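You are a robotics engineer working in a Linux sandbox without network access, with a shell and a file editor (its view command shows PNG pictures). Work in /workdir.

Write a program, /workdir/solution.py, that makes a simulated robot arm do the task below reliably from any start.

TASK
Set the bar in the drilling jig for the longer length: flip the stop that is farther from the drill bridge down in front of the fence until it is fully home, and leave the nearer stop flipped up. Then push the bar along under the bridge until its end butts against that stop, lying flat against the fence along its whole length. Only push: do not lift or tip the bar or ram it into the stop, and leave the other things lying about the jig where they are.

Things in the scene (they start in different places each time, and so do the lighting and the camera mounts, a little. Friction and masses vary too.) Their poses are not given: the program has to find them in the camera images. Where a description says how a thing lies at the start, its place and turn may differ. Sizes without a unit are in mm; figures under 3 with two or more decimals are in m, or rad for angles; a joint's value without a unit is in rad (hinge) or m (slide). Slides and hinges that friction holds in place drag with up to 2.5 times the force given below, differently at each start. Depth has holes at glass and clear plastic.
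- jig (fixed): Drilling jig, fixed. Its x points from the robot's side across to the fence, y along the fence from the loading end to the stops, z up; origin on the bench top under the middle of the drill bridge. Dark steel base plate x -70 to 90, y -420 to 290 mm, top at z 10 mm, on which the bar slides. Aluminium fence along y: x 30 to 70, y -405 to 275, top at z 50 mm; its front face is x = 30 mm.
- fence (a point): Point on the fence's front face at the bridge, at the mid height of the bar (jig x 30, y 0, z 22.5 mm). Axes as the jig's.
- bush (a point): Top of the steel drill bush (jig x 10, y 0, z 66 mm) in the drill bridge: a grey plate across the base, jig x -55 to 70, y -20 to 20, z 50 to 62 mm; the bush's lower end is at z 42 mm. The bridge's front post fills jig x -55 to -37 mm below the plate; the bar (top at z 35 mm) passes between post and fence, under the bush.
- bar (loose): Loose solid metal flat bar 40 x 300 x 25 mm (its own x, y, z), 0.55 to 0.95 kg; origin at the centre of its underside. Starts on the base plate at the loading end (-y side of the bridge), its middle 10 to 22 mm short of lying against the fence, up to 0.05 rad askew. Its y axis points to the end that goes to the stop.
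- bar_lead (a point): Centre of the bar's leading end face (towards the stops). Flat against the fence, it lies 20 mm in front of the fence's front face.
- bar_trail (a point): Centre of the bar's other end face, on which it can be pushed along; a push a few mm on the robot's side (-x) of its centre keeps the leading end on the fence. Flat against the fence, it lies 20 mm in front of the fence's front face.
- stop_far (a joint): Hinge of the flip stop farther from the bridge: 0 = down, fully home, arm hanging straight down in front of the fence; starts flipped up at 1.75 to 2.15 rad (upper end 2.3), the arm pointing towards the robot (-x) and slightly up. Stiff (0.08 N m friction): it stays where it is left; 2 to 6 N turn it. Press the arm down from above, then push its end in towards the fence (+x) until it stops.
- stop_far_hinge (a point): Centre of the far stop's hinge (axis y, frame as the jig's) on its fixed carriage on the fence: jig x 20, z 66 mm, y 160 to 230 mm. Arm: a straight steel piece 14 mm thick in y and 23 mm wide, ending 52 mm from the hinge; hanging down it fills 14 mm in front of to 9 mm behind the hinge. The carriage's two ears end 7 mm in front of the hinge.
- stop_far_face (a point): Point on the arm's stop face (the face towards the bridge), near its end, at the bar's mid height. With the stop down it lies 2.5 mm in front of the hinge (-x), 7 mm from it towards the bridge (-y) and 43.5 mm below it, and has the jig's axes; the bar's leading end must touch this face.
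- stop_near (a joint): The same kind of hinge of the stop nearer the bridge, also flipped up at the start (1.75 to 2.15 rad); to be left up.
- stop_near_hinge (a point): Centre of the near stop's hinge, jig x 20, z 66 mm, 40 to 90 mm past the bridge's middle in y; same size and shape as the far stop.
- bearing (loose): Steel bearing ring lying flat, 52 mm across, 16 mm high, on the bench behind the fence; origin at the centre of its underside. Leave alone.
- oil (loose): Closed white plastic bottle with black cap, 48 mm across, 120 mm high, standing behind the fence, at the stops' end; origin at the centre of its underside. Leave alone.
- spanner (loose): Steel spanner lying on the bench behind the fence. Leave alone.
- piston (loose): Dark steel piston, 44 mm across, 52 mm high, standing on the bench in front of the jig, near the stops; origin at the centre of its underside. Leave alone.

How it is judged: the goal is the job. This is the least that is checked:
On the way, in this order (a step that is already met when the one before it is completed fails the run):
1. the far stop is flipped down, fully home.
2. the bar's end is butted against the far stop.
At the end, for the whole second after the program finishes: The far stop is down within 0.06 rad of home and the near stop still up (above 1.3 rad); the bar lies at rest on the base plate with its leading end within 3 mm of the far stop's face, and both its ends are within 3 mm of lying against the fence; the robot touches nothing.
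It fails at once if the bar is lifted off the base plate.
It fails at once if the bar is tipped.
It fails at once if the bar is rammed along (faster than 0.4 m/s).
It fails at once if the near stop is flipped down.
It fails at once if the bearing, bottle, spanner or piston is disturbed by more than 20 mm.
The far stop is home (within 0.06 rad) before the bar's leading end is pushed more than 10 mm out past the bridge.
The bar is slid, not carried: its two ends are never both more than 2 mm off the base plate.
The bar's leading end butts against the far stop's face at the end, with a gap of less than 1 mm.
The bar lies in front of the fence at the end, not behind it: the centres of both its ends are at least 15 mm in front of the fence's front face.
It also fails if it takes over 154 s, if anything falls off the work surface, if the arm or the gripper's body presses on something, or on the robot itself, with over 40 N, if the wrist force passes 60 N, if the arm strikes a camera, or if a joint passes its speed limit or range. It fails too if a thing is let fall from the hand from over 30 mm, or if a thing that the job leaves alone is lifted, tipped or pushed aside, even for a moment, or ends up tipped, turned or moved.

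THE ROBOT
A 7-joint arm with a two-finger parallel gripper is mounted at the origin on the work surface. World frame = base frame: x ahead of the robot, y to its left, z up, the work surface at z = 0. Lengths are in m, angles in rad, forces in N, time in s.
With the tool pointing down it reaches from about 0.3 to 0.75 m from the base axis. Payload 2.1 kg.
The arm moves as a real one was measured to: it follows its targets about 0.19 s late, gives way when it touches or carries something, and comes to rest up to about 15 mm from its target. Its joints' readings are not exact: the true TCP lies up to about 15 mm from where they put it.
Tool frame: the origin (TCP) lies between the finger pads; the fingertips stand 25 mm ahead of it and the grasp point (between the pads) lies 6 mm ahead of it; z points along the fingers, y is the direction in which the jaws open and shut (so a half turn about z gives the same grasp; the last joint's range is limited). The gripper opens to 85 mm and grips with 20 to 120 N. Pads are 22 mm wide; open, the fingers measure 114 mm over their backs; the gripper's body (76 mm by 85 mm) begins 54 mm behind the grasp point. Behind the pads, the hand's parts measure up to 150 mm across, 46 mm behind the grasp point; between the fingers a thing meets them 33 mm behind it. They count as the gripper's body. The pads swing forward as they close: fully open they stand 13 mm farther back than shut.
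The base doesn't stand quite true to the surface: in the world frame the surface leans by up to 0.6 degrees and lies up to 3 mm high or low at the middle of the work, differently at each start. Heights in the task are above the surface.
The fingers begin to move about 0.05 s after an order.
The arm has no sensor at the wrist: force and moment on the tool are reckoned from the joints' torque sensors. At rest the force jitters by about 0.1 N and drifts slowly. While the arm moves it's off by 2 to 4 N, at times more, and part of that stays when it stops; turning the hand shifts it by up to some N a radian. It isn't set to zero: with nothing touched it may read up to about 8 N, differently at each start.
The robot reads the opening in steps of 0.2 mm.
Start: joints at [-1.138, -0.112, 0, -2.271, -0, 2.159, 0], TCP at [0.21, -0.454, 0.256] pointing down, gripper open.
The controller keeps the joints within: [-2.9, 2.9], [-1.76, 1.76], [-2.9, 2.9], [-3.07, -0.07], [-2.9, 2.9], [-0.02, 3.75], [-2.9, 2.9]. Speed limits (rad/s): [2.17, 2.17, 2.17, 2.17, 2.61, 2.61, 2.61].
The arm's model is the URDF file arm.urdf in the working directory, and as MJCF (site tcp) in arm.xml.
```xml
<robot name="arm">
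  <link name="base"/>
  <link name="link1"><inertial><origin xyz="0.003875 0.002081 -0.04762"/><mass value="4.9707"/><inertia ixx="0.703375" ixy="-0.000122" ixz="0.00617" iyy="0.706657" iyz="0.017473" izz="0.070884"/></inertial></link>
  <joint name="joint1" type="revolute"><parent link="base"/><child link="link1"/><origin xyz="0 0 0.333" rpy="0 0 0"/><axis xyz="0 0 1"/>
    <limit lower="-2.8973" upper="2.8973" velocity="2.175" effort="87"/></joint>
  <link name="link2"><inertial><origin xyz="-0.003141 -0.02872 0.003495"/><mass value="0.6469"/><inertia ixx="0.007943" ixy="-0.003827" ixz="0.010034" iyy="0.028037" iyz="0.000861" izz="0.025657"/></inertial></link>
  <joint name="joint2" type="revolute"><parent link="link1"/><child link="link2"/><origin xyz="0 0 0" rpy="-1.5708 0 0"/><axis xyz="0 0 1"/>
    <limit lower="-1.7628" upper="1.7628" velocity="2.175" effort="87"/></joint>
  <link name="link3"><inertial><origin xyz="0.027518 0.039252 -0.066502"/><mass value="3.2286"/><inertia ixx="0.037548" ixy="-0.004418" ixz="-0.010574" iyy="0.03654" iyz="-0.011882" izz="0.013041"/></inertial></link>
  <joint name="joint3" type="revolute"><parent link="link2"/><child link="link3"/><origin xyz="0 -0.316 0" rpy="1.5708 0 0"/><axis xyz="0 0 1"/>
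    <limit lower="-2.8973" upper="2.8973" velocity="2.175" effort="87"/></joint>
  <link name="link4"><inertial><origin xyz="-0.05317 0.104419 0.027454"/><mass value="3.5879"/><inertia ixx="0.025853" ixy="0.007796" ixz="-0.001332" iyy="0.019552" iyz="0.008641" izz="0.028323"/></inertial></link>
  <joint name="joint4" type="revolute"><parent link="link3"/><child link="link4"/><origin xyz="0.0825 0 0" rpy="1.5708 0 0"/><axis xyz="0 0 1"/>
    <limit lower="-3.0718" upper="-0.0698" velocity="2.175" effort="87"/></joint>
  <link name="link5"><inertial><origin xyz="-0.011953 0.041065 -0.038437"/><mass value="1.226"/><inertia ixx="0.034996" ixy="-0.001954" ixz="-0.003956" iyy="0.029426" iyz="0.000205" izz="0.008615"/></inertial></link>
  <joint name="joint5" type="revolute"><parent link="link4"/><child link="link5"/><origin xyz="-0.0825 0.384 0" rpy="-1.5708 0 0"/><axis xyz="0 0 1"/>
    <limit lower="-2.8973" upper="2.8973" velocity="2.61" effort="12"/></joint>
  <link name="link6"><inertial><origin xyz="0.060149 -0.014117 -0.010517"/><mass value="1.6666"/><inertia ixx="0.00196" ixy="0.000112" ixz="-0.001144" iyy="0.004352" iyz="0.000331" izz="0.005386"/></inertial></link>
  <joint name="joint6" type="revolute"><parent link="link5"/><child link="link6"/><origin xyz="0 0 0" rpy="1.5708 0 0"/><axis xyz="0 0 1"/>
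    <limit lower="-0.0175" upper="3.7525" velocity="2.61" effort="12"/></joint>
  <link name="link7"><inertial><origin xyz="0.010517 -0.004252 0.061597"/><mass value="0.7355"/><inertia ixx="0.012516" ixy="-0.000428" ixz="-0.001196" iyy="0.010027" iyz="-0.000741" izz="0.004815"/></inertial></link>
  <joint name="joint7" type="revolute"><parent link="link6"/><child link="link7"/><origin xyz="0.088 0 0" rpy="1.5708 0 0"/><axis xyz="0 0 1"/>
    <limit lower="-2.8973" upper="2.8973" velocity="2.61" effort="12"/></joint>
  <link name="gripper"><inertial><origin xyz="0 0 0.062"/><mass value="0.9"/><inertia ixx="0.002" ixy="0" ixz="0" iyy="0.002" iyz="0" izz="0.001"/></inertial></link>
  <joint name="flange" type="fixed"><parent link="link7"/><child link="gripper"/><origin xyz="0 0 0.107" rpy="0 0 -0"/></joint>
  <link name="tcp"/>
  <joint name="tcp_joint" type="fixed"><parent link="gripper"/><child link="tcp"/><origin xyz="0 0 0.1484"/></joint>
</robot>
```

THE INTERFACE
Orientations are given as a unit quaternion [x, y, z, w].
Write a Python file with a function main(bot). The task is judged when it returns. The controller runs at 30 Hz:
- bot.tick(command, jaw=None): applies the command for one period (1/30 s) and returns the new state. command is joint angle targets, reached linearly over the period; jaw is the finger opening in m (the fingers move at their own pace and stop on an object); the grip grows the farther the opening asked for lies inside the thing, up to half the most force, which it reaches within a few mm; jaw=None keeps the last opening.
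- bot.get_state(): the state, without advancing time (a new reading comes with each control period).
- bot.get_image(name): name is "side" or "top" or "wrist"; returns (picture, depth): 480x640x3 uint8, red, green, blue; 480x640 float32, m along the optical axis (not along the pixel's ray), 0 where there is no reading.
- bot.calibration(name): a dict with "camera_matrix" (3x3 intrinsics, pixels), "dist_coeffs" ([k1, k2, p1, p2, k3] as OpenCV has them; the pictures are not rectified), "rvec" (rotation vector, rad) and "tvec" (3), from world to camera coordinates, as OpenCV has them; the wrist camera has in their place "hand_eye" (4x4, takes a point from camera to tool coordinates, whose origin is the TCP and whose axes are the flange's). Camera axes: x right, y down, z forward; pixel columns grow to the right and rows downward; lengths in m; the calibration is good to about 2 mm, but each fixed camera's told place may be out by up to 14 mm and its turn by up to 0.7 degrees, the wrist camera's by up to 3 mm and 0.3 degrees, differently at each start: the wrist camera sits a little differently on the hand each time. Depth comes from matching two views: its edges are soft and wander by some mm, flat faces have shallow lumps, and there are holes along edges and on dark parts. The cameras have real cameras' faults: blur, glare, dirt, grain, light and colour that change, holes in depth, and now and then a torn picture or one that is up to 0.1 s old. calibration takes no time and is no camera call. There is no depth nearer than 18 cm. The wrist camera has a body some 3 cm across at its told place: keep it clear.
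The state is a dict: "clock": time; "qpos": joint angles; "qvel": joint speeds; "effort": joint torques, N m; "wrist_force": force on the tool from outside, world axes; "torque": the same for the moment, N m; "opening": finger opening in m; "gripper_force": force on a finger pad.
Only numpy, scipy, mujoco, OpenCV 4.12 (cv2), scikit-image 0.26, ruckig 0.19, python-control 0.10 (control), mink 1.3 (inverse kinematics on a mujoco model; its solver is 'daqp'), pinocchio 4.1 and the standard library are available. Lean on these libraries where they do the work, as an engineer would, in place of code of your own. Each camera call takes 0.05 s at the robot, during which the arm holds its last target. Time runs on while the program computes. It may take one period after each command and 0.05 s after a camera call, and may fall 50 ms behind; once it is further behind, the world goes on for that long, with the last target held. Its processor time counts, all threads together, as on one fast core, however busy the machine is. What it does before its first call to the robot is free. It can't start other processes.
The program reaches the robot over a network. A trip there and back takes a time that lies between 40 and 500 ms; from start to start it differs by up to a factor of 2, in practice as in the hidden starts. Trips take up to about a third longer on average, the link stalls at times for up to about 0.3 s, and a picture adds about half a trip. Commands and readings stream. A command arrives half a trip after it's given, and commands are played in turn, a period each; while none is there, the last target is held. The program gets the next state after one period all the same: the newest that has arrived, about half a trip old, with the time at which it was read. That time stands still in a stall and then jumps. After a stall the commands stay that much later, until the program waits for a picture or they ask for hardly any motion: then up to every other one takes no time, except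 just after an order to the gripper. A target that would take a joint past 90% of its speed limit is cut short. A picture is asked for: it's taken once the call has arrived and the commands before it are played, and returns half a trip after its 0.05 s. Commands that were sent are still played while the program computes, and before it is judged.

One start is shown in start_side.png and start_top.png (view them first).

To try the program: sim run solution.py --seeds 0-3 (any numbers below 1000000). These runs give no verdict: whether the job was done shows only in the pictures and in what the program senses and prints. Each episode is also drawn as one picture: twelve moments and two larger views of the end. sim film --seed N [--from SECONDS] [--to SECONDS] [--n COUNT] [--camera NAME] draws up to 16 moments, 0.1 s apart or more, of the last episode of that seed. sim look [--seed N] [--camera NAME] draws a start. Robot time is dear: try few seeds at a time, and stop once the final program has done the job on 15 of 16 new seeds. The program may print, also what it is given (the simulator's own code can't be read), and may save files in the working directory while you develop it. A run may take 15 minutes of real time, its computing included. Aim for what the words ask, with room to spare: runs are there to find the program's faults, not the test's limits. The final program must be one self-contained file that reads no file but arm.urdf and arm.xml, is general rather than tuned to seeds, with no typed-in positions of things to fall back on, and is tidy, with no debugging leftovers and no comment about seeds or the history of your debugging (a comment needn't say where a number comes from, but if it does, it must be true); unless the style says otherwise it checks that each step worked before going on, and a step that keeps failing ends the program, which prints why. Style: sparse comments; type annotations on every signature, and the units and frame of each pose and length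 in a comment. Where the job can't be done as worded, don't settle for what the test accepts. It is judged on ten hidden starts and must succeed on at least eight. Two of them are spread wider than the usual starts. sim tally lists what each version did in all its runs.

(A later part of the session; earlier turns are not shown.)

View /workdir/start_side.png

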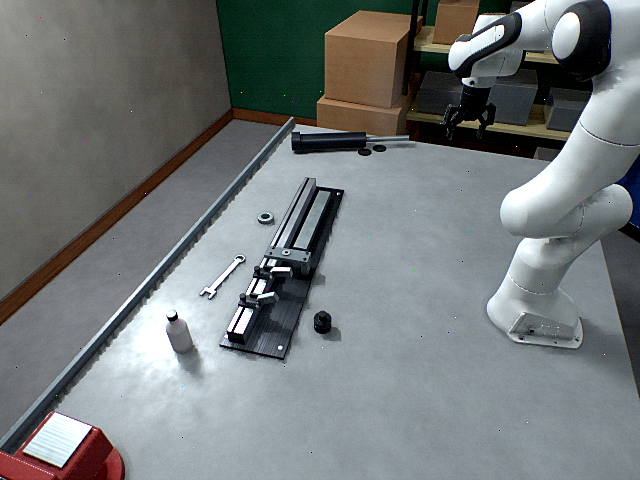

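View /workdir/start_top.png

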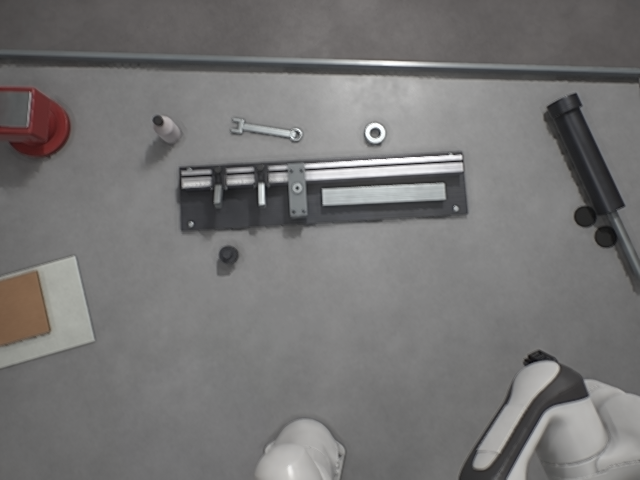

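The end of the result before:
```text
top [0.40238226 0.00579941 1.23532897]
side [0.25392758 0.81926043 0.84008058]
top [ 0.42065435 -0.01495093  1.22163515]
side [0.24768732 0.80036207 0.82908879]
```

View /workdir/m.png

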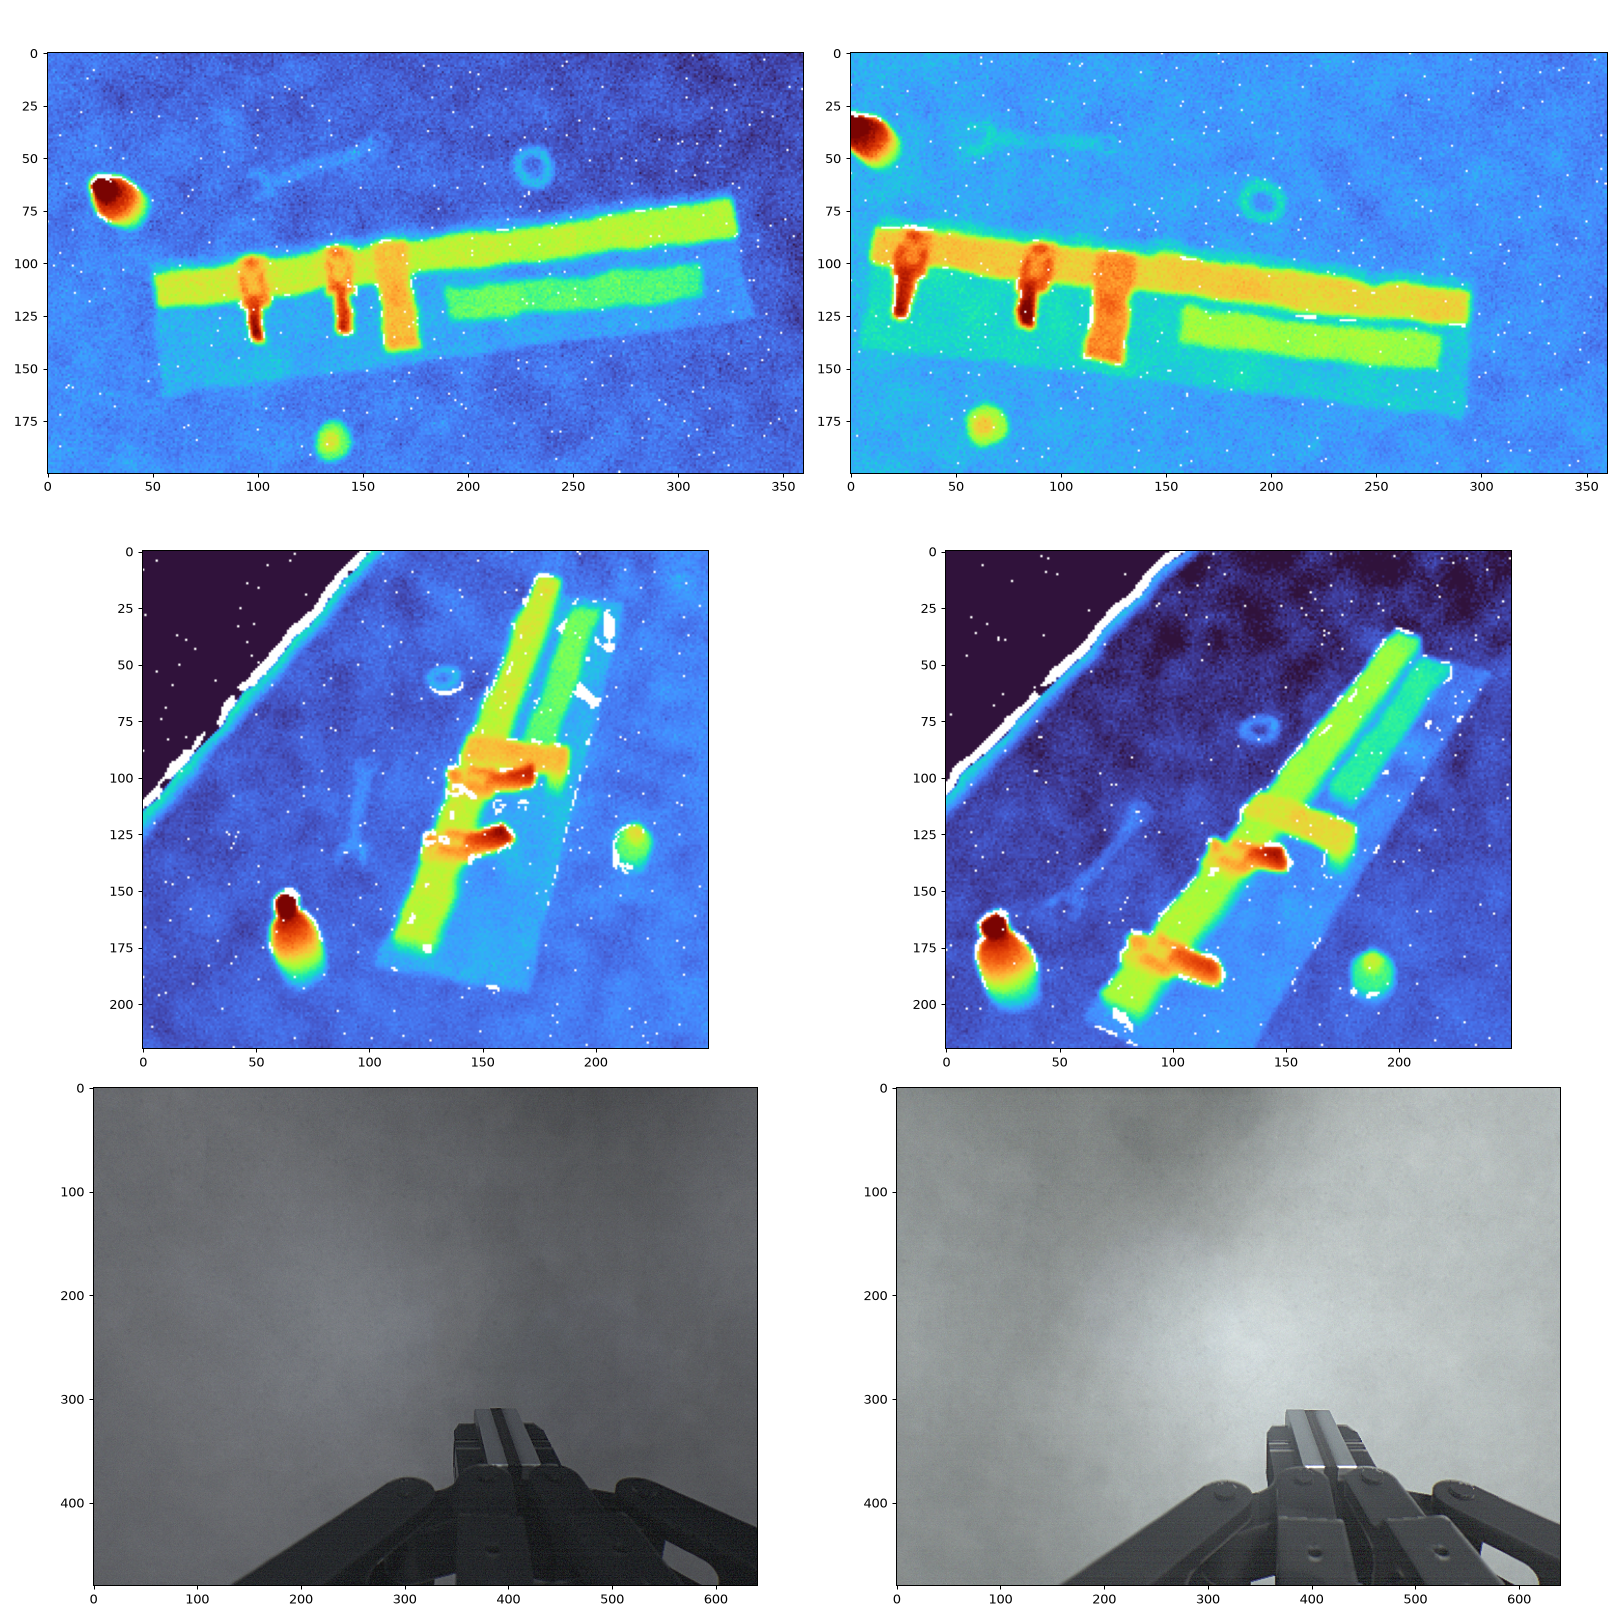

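```bash
cd /workdir; cat > explore.py <<'E'
import numpy as np, pickle, time, cv2, mujoco, mink
from scipy.spatial.transform import Rotation as Rot, Slerp
DT=1/30
def pose(R,p):
    T=np.eye(4);T[:3,:3]=R;T[:3,3]=p;return T
def coarse(c,D):
    K=c['camera_matrix']; R=cv2.Rodrigues(c['rvec'])[0]
    v,u=np.nonzero(D>0); d=D[v,u]
    W=(np.stack([(u-K[0,2])/K[0,0]*d,(v-K[1,2])/K[1,1]*d,d],-1)-c['tvec'])@R
    W=W[(W[:,0]>.2)&(W[:,0]<.9)&(abs(W[:,1])<.65)&(abs(W[:,2])<.15)]
    A=np.c_[W[:,:2],np.ones(len(W))]; h=W[:,2]-np.median(W[:,2])
    for tol in (.02,.01,.006,.005):
        m=abs(h)<tol; k=np.linalg.lstsq(A[m][::7],W[m,2][::7],rcond=None)[0]; h=W[:,2]-A@k
    cs=.004; ij=((W[:,:2]-[.2,-.65])/cs).astype(int); H=np.zeros((176,326),np.float32); np.maximum.at(H,tuple(ij.T),np.clip(h,0,.06))
    best=[]
    gx,gy=np.meshgrid(np.arange(-30,31)*cs,np.arange(-110,80)*cs,indexing='ij')
    for a in np.arange(-.4,.4,.01):
        x=np.cos(a)*gx+np.sin(a)*gy;y=-np.sin(a)*gx+np.cos(a)*gy
        T=np.zeros_like(x,np.float32)
        for x0,x1,y0,y1,z in [(-.07,.09,-.42,.29,.01),(-.025,.015,-.35,-.05,.025),(.03,.07,-.405,.275,.05),(-.055,.07,-.02,.02,.06)]:
            T[(x>x0)&(x<x1)&(y>y0)&(y<y1)]=z
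        s=cv2.matchTemplate(H,T,cv2.TM_CCOEFF_NORMED); i,j=np.unravel_index(s.argmax(),s.shape)
        best.append((s.max(),a,.2+(i+30.5)*cs,-.65+(j+110.5)*cs))
    s,a,x,y=max(best); print('coarse',s,a,x,y,k)
    return pose(Rot.from_euler('z',a).as_matrix(),[x,y,k@[x,y,1]])
class Arm:
    def __init__(s,bot):
        s.bot=bot; s.m=mujoco.MjModel.from_xml_path('arm.xml'); s.c=mink.Configuration(s.m); s.f=mink.Configuration(s.m)
        s.st=bot.get_state(); s.c.update(s.st['qpos'])
        s.task=mink.FrameTask('tcp','site',1.,.3); s.post=mink.PostureTask(s.m,cost=[0,0,.01,0,0,0,0]); s.post.set_target(s.st['qpos'])
        s.T=s.fk(s.st['qpos']); s.log=[]
    def fk(s,q):
        s.f.update(q); return s.f.get_transform_frame_to_world('tcp','site').as_matrix()
    def tick(s,T):
        s.task.set_target(mink.SE3.from_matrix(T))
        for _ in range(2): s.c.integrate_inplace(mink.solve_ik(s.c,[s.task,s.post],DT,'daqp',damping=1e-6),DT)
        s.st=s.bot.tick(s.c.q.copy(),jaw=0.); s.T=T
        s.log.append(dict(s.st,cq=s.c.q.copy(),cT=T,mT=s.fk(s.st['qpos'])))
    def move(s,T,dur,lin=False):
        A=s.T; sl=Slerp([0,1],Rot.from_matrix([A[:3,:3],T[:3,:3]])); n=int(dur*30)
        for i in range(1,n+1):
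            u=i/n; u=u if lin else u**3*(10-15*u+6*u*u)
            s.tick(pose(sl(min(u,1)).as_matrix(),A[:3,3]+u*(T[:3,3]-A[:3,3])))
    def hold(s,t):
        for i in range(int(t*30)): s.tick(s.T)
def main(bot):
    a=Arm(bot); d={'cal':{n:bot.calibration(n) for n in('top','side','wrist')},'views':[]}
    d['top']=bot.get_image('top'); J=coarse(d['cal']['top'],d['top'][1]); d['J']=J
    def P(p,tilt=0,roll=0,yaw=0):
        R=Rot.from_euler('zyx',[yaw,-tilt,roll],degrees=True).as_matrix()@np.diag([1,-1,-1.]); return J@pose(R,np.array(p)/1e3-.025*R[:,2])
    def snap():
        a.hold(1.2); im=bot.get_image('wrist'); a.hold(.1); d['views'].append((a.fk(a.st['qpos']),im))
        print(np.round((a.log[-1]['mT']-a.T)[:3,3]*1e3,1),np.degrees(Rot.from_matrix(a.log[-1]['mT'][:3,:3]@a.T[:3,:3].T).as_rotvec()).round(2),a.st['wrist_force'].round(1))
    a.move(P([0,-200,220]),3); snap()
    a.move(P([0,-200,120]),1.5); snap()
    a.move(P([0,-250,120]),1.5); a.hold(1)
    a.move(P([0,-100,120]),5,True); snap()
    a.move(P([0,100,200]),2); snap()
    a.move(P([-10,180,140],25,-12),2); snap()
    a.move(P([-30,180,140],25,-12),2,True);a.hold(1)
    a.move(P([0,180,140],25,-12),2,True);a.hold(1)
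    d['log']=a.log
    pickle.dump(d,open(f'data/e{time.time_ns()}.pkl','wb'))
E
sim run explore.py --seeds 2-3; cat > v2.py <<'E'
import pickle,glob,numpy as np,cv2,sys,matplotlib; matplotlib.use('Agg'); import matplotlib.pyplot as plt
fs=sorted(glob.glob('data/e*.pkl'))
d=pickle.load(open(fs[0],'rb'))
fig,ax=plt.subplots(4,2,figsize=(16,22))
c=d['cal']['wrist'];K=c['camera_matrix']
for k,(T,(I,D)) in enumerate([d['views'][i] for i in (0,1,3,4)]):
    v,u=np.mgrid[:480,:640]; P=np.stack([(u-K[0,2])/K[0,0]*D,(v-K[1,2])/K[1,1]*D,D],-1)
    M=np.linalg.inv(d['J'])@T@c['hand_eye']; W=P@M[:3,:3].T+M[:3,3]
    ax[k,0].imshow(I); ax[k,1].imshow(np.where(D>0,W[...,2],np.nan),vmin=-.01,vmax=.1,cmap='turbo')
plt.tight_layout(); plt.savefig('m.png',dpi=90)
fig,ax=plt.subplots(3,2,figsize=(18,12))
for k,f in enumerate(fs):
    L=pickle.load(open(f,'rb'))['log']; c=np.array([l['cT'][:3,3] for l in L]); m=np.array([l['mT'][:3,3] for l in L])
    ax[0,k].plot(c-c[-1]);ax[0,k].plot(m-c[-1],'--');ax[1,k].plot((m-c)*1e3);ax[1,k].set_ylim(-25,25);ax[1,k].grid();ax[2,k].plot([l['wrist_force'] for l in L]);ax[2,k].grid()
plt.tight_layout(); plt.savefig('m2.png',dpi=90)
E
python v2.py
```

View /workdir/m.png

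View /workdir/m2.png

```text
seed 2: ran (34.91 s)
  peaks (forces smoothed over 0.04 s; joint_speed as a share of its limit): {'wrist_N': 0.55, 'joint_speed': 0.32}
  printed:
    coarse 0.8868745 -0.09999999999999976 0.514 0.04800000000000004 [0.00457595 0.00976739 0.00718024]
    [-0.8  0.7  1.1] [-0.12 -0.24 -0.68] [ 0.   0.6 -1.4]
    [1.9 0.1 3. ] [ 0.25  0.61 -0.68] [ 0.1  1.  -2.7]
    [ 5.9 -3.2 -1.6] [0.11 0.95 0.78] [-0.1 -0.  -3.6]
    [ 2.7 -1.9  0.3] [ 0.33 -1.17  0.79] [ 0.1 -0.8 -3.5]
    [ 2.2 -3.2  3.2] [-0.65  0.67 -0.12] [-0.8 -0.5 -1.8]
seed 3: ran (34.57 s, 0.07 s of it while the program computed)
  peaks (forces smoothed over 0.04 s; joint_speed as a share of its limit): {'wrist_N': 0.57, 'joint_speed': 0.37}
  printed:
    coarse 0.88569915 0.02000000000000035 0.5780000000000001 -0.06000000000000005 [ 0.00736665 -0.00465166 -0.0022393 ]
    [2.2 0.4 0.7] [-0.34 -1.2  -0.66] [-2.9  0.5  0.7]
    [1.9 0.8 3.1] [ 0.47  0.46 -0.68] [-0.4  0.9  1.6]
    [ 5.7 -3.3 -1.6] [0.21 0.74 0.83] [ 0.  -0.6  0.7]
    [ 8.6 -1.  -3.5] [ 0.11 -0.99  0.83] [-0.2 -1.3  0.7]
    [ 5.5 -2.8  1. ] [-0.7   0.57 -0.08] [ 0.1 -1.  -0.3]
seed 2 drawn, picture: /workdir/pics/film_4_2.png
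seed 3 drawn, picture: /workdir/pics/film_4_3.png
2 run
```

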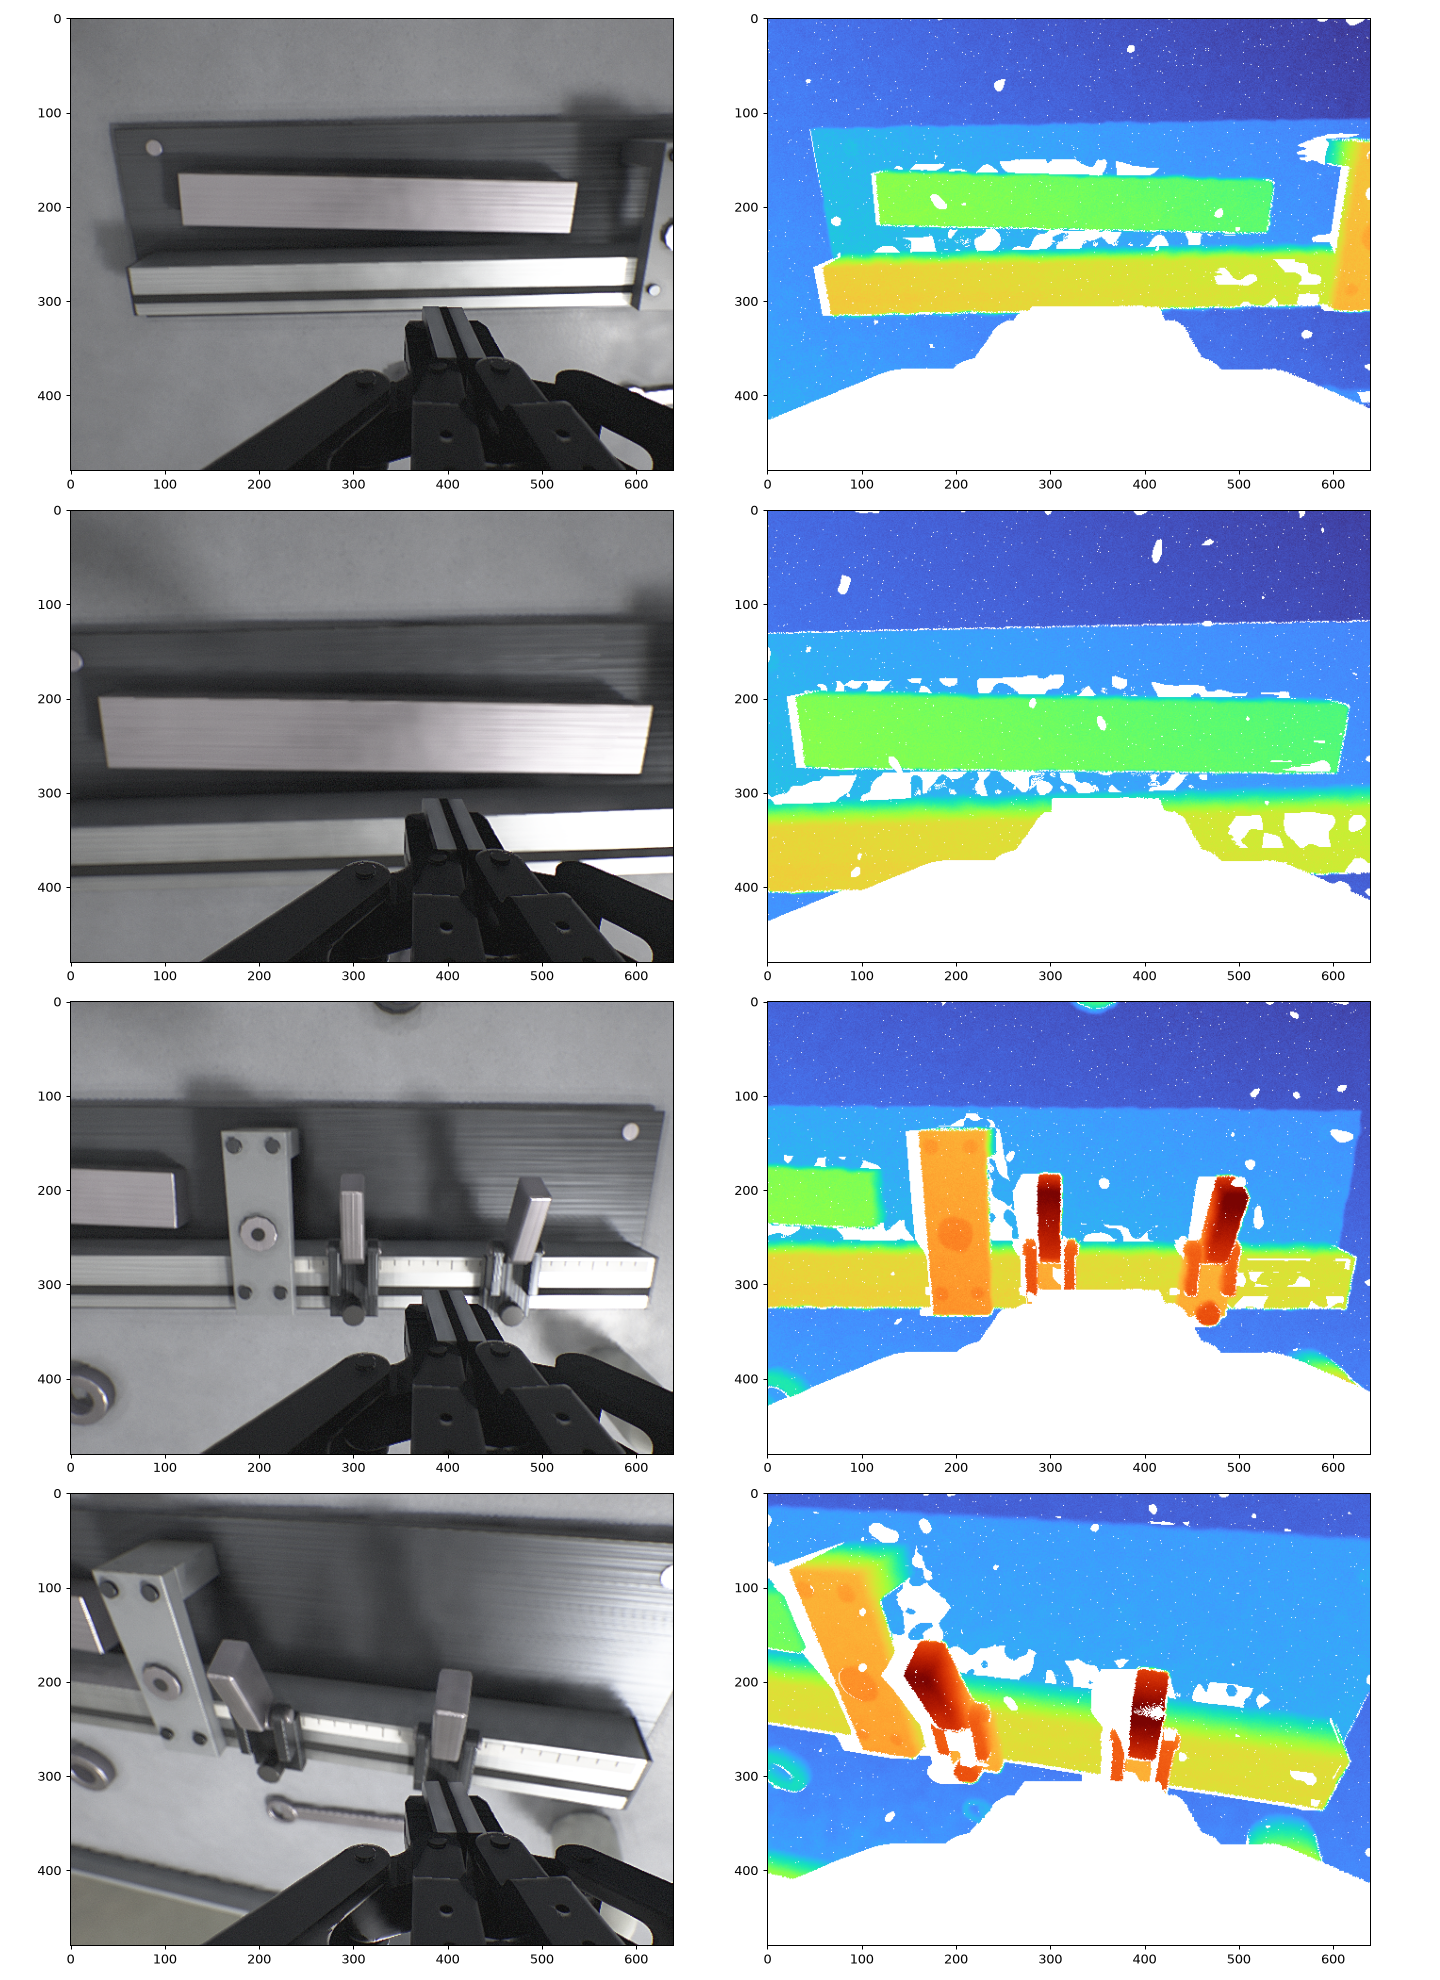

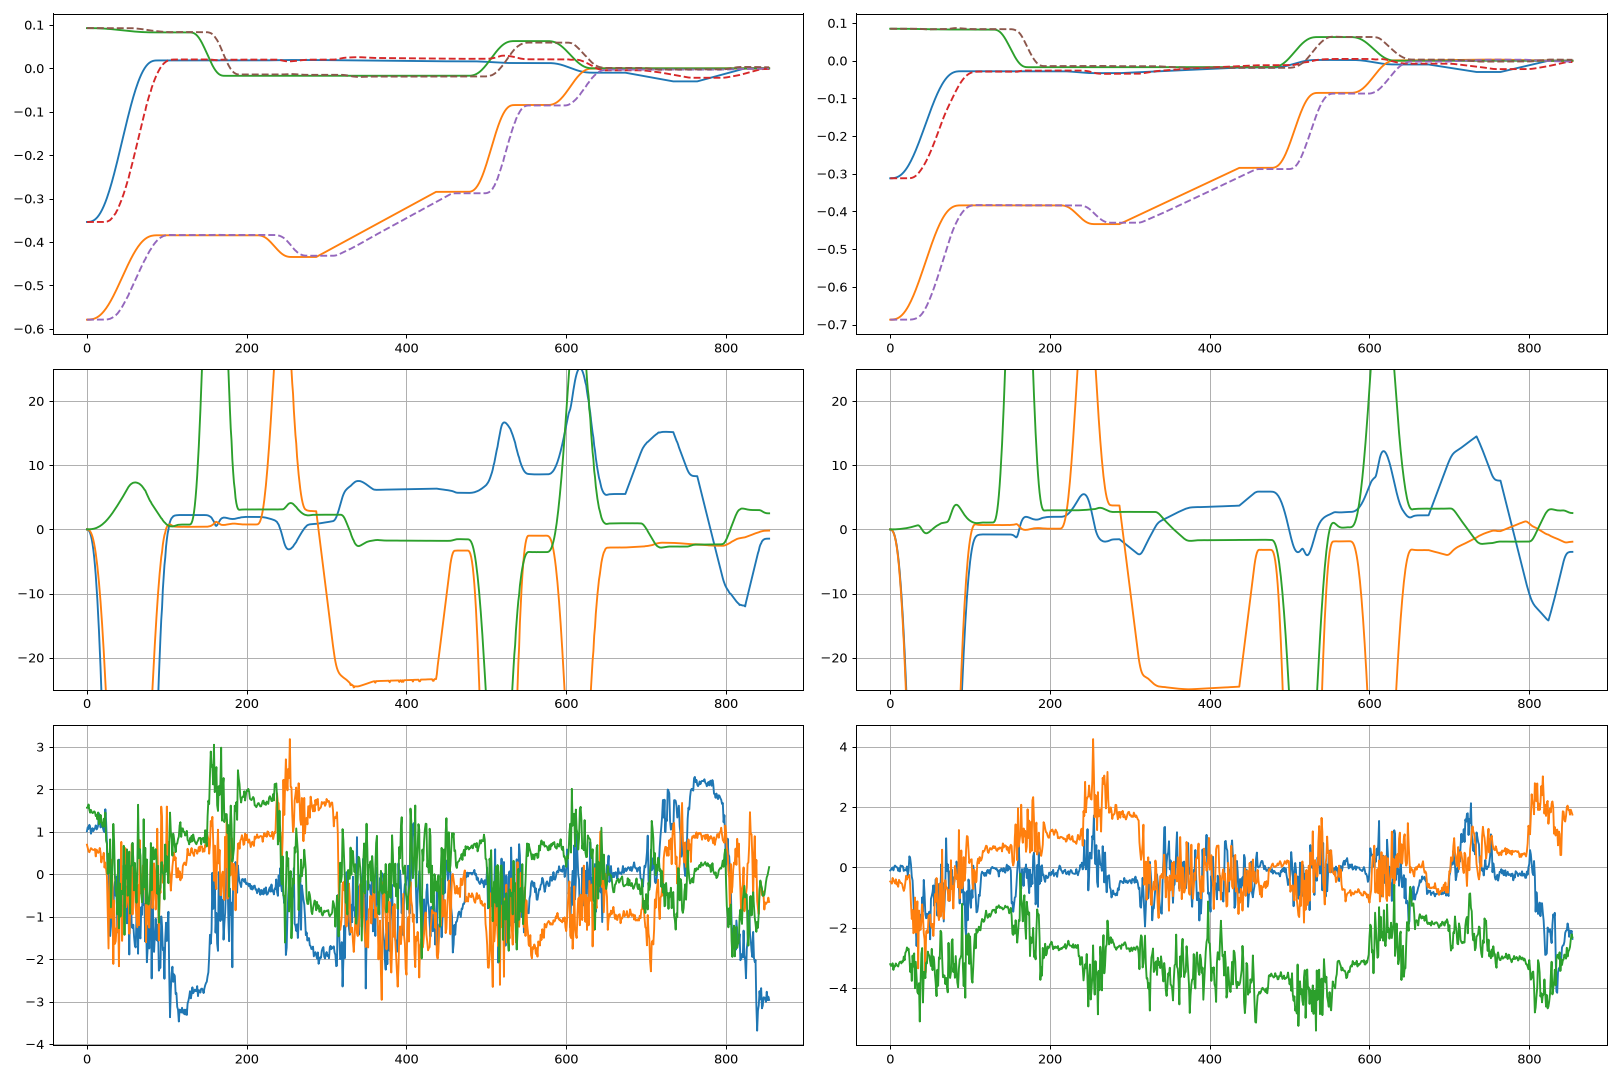

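```bash
cd /workdir; cat > v3.py <<'E'
import pickle,glob,numpy as np,cv2,sys,matplotlib; matplotlib.use('Agg'); import matplotlib.pyplot as plt
fs=sorted(glob.glob('data/e*.pkl'))
fig,ax=plt.subplots(8,2,figsize=(18,20))
for k,f in enumerate(fs):
    L=pickle.load(open(f,'rb'))['log']; c=np.array([l['cq'] for l in L]); m=np.array([l['qpos'] for l in L]); t=np.array([l['clock'] for l in L])
    n=20
    for j in range(7):
        ax[j,k].plot((c[:-n,j]-m[n:,j])*1e3); ax[j,k].plot(np.diff(c[:,j])*30*100); ax[j,k].set_ylim(-25,25); ax[j,k].grid()
    ax[7,k].plot(np.diff(t))
    print(c[[100,450,800]].round(2))
plt.tight_layout(); plt.savefig('m2.png',dpi=80)
E
python v3.py
```

View /workdir/m2.png

```text
[[-0.42  0.3   0.   -1.76 -0.    2.06 -0.44]
 [-0.27  0.32  0.   -2.01 -0.    2.33 -0.29]
 [ 0.24  0.09  0.   -2.4  -0.86  2.77  0.93]]
[[-0.3  -0.06  0.   -2.22 -0.    2.16 -0.2 ]
 [-0.1   0.06  0.   -2.35 -0.    2.42 -0.  ]
 [ 0.52  0.1   0.   -2.33 -0.78  2.54  1.2 ]]
```

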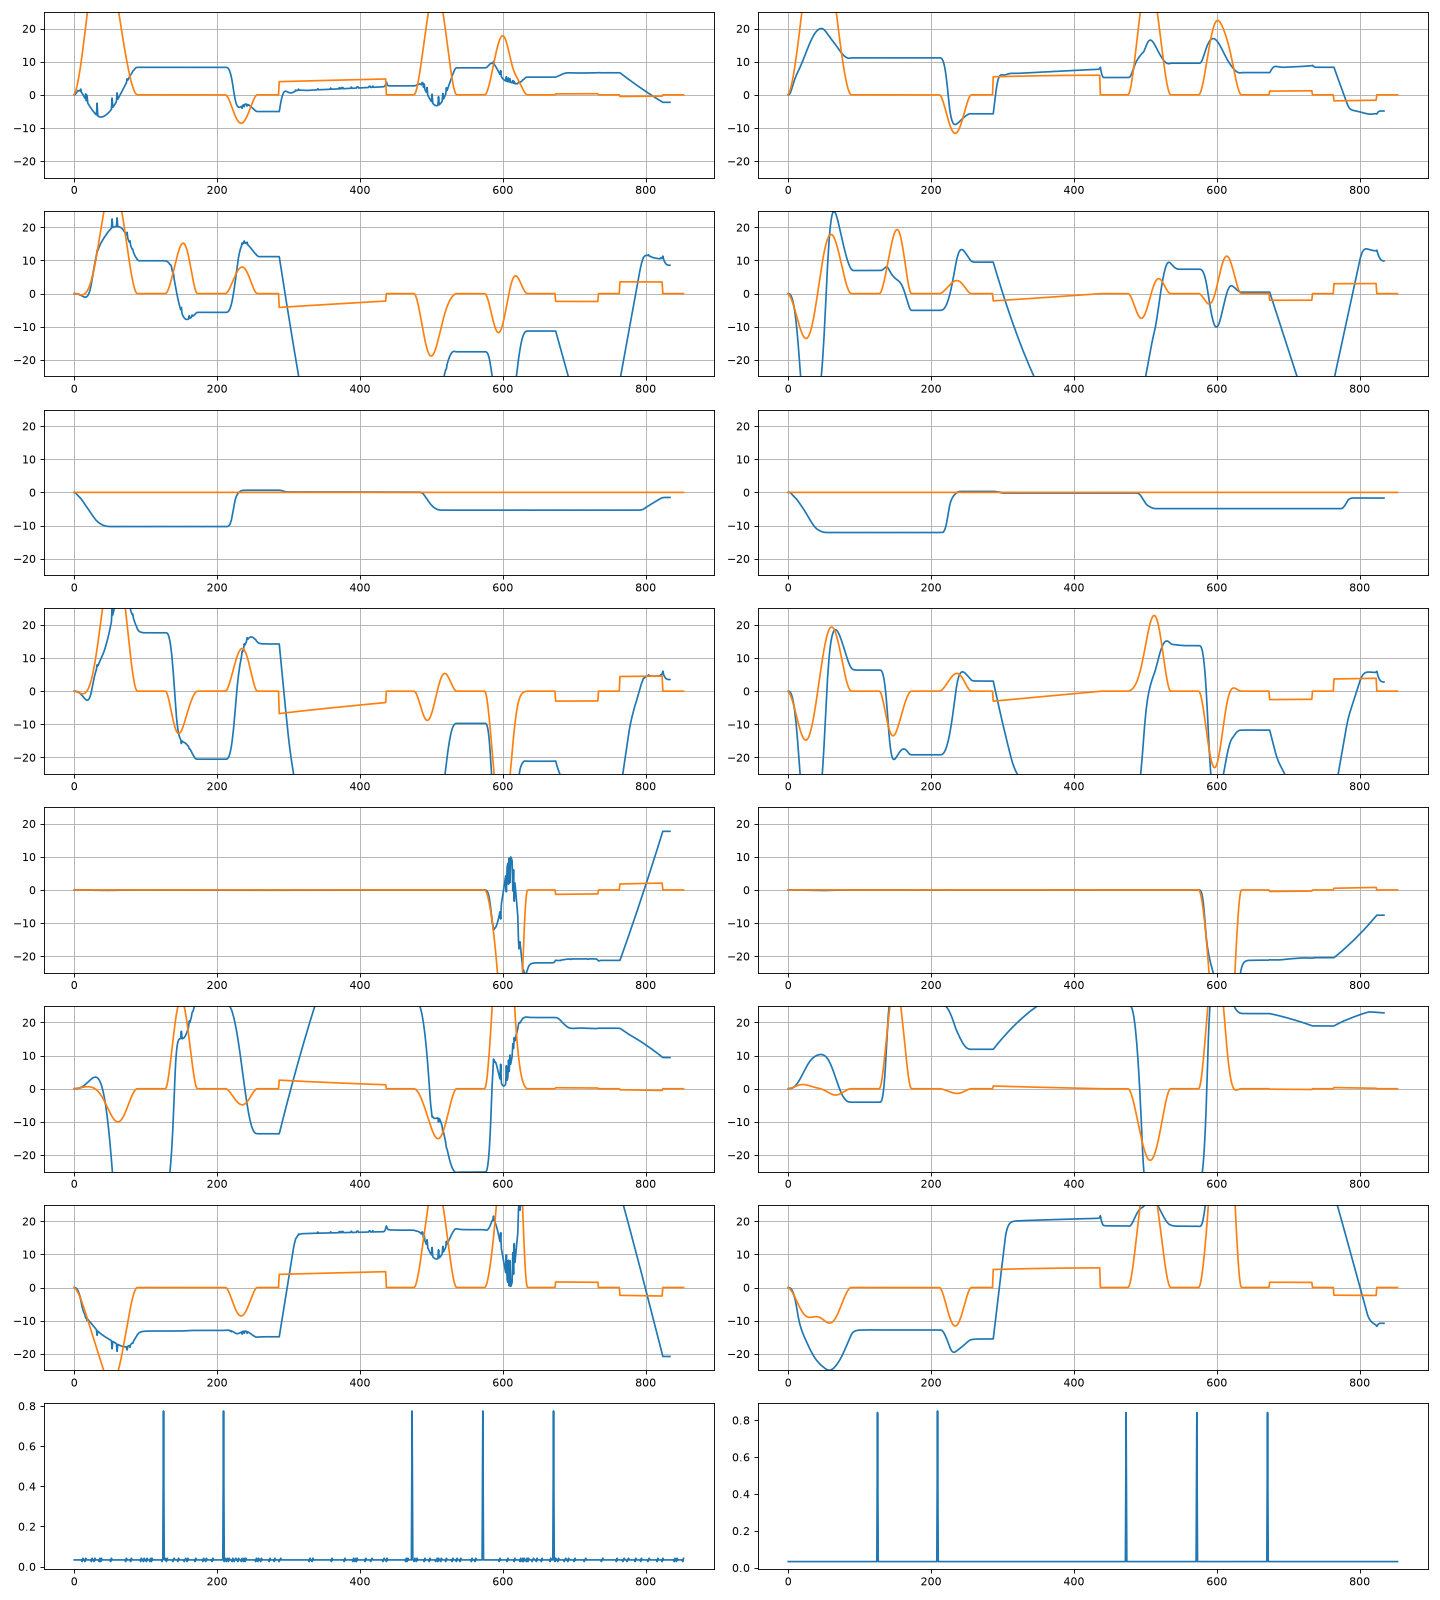

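```bash
cd /workdir; cat > percep.py <<'E'
from __future__ import annotations
import cv2, numpy as np
from dataclasses import dataclass, replace
from scipy.optimize import least_squares
from scipy.spatial.transform import Rotation
Array=np.ndarray
def pose(R,p):
    T=np.eye(4);T[:3,:3]=R;T[:3,3]=p;return T
def transform(T,P): return P@T[:3,:3].T+T[:3,3]
PLATE=((-70,-420,-50),(90,290,10)); FENCE=((30,-405,0),(70,275,50)); BRIDGE=((-55,-20,50),(70,20,62)); POST=((-55,-20,0),(-37,20,55))
ARM=((-14,-7,-52),(9,7,9)); BAR=((-20,-150,0),(20,150,35)); CARR=((13,-16,50),(70,16,68))
def box(x,y,z,b):
    lo,hi=b
    d=[np.maximum(l-v,v-h) for v,l,h in zip((x,y,z),lo,hi)]
    return np.sqrt(sum(np.maximum(k,0)**2 for k in d))+np.minimum(np.maximum(np.maximum(d[0],d[1]),d[2]),0)
def stop(x,y,z,yy,a):
    c,s=np.cos(a),np.sin(a); x=x-20;z=z-66
    return box(c*x-s*z,y-yy,s*x+c*z,ARM)
def sdf(P,v):
    Q=(P-v[:3])@Rotation.from_rotvec(v[3:6]).as_matrix() if False else P
    x,y,z=Q.T
    c,s=np.cos(v[12]),np.sin(v[12]);bx,by=x-v[10],y-v[11]
    return np.min([z]+[box(x,y,z,b) for b in (PLATE,FENCE,BRIDGE,POST)]+[stop(x,y,z,v[6],v[7]),stop(x,y,z,v[8],v[9]),box(c*bx+s*by,c*by-s*bx,z,BAR)],axis=0)
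def cloud(cal,D,step):
    v,u=np.nonzero(D[::step,::step]>0); v*=step;u*=step
    r=cv2.undistortPoints(np.c_[u,v].astype(np.float32)[:,None],cal['camera_matrix'],cal['dist_coeffs'])[:,0]
    return np.c_[r,np.ones(len(r))]*D[v,u,None]*1000
def mm(T):
    T=T.copy();T[:3,3]*=1000;return T
E
cat > v4.py <<'E'
import pickle,glob,time,matplotlib; matplotlib.use('Agg'); import matplotlib.pyplot as plt
from percep import *
np.set_printoptions(suppress=True,precision=3,linewidth=170)
fs=sorted(glob.glob('data/e*.pkl'))
fig,ax=plt.subplots(5,2,figsize=(20,18)); out=[]
for k,f in enumerate(fs):
    d=pickle.load(open(f,'rb')); cal=d['cal']['wrist']; J=mm(d['J'])
    v=np.r_[np.zeros(6),195,1.95,65,1.95,-6,-200,0]; o=[]
    for i,(T,(I,D)) in enumerate(d['views']):
        t=time.time()
        M=np.linalg.inv(J)@mm(T@cal['hand_eye']); P=transform(M,cloud(cal,D,2)); P=P[(P[:,0]>-100)&(P[:,0]<100)]
        c=P.mean(0); mv=lambda P,v:(P-c)@Rotation.from_rotvec(v[3:6]).as_matrix().T+c+v[:3]
        S=P[::7]
        def scan(j,g):
            cs=[]
            for x in g:
                v[j]=x; cs.append(np.minimum(abs(sdf(mv(S,v),v)),10).mean())
            v[j]=g[np.argmin(cs)]
        for j in (2,0,1): scan(j,np.arange(-30,31,3))
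        if i==3: scan(6,np.arange(150,240,3));scan(8,np.arange(30,100,3))
        for sc,S in ((4,P[::23]),(1,P[::5])):
            v0=v.copy(); W=np.array([.1]*3+[5]*3+[.1,2,.1,2,.1,.1,10])
            r=least_squares(lambda v:np.r_[sdf(mv(S,v),v),(v-v0)*W],v,loss='cauchy',f_scale=sc,x_scale=1/W,max_nfev=25); v=r.x
        Q=mv(P,v); e=sdf(Q,v); Rm=Rotation.from_rotvec(v[3:6]).as_matrix(); C=pose(Rm,c+v[:3]-Rm@c)
        tool=C@np.linalg.inv(J)@mm(T); rd=np.linalg.inv(J)@mm(T)
        print(i,(tool-rd)[:3,3],np.degrees(v[3:6]),v[6:],np.median(abs(e)).round(2),r.nfev,round(time.time()-t,2))
        o.append((mm(T),tool))
        ax[i,k].scatter(Q[:,1],Q[:,0],c=e,s=1,vmin=-3,vmax=3,cmap='coolwarm'); ax[i,k].set_aspect(1)
    out.append(o)
pickle.dump(out,open('fits.pkl','wb'))
plt.tight_layout(); plt.savefig('m2.png',dpi=90)
E
python v4.py
```

View /workdir/m2.png

```text
0 [ 0.849  3.333 -4.113] [ 1.199  1.437 -0.354] [ 195.       1.95    65.       1.95   -11.278 -215.116   -0.039] 0.52 7 0.56
1 [-0.838  3.167 -3.254] [ 1.181  1.408 -0.422] [ 195.       1.95    65.       1.95   -11.151 -212.044   -0.04 ] 0.44 8 0.39
2 [-2.629  1.808 -3.349] [ 0.974  1.58  -0.454] [ 195.       1.95    65.       1.95   -11.248 -214.698   -0.041] 0.45 8 0.44
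3 [-4.264 -1.001 -4.6  ] [ 0.544  1.881 -0.373] [ 167.132    1.973   63.226    1.911  -11.723 -214.6     -0.046] 0.54 11 0.58
4 [-2.909 -7.565 -3.648] [-0.008  1.493 -0.781] [ 168.876    1.978   61.399    1.912  -10.137 -214.542   -0.032] 0.46 5 0.34
0 [ 5.477 13.66   6.49 ] [ 0.222  1.222 -0.403] [ 195.       1.95    65.       1.95    -6.926 -215.497    0.017] 0.54 7 0.35
1 [ 4.358 14.279  6.937] [ 0.203  1.192 -0.484] [ 195.       1.95    65.       1.95    -7.019 -212.438    0.018] 0.45 7 0.4
2 [ 3.194 11.     6.299] [-0.027  1.306 -0.441] [ 195.       1.95    65.       1.95    -6.855 -214.229    0.019] 0.46 6 0.38
3 [2.377 9.395 4.276] [-0.448  1.461 -0.37 ] [ 206.251    2.005   74.175    1.922   -7.19  -215.045    0.015] 0.56 8 0.53
4 [4.482 4.342 3.203] [-0.829  0.961 -0.842] [ 203.454    2.013   76.426    1.924   -8.548 -214.823    0.007] 0.47 7 0.4
```

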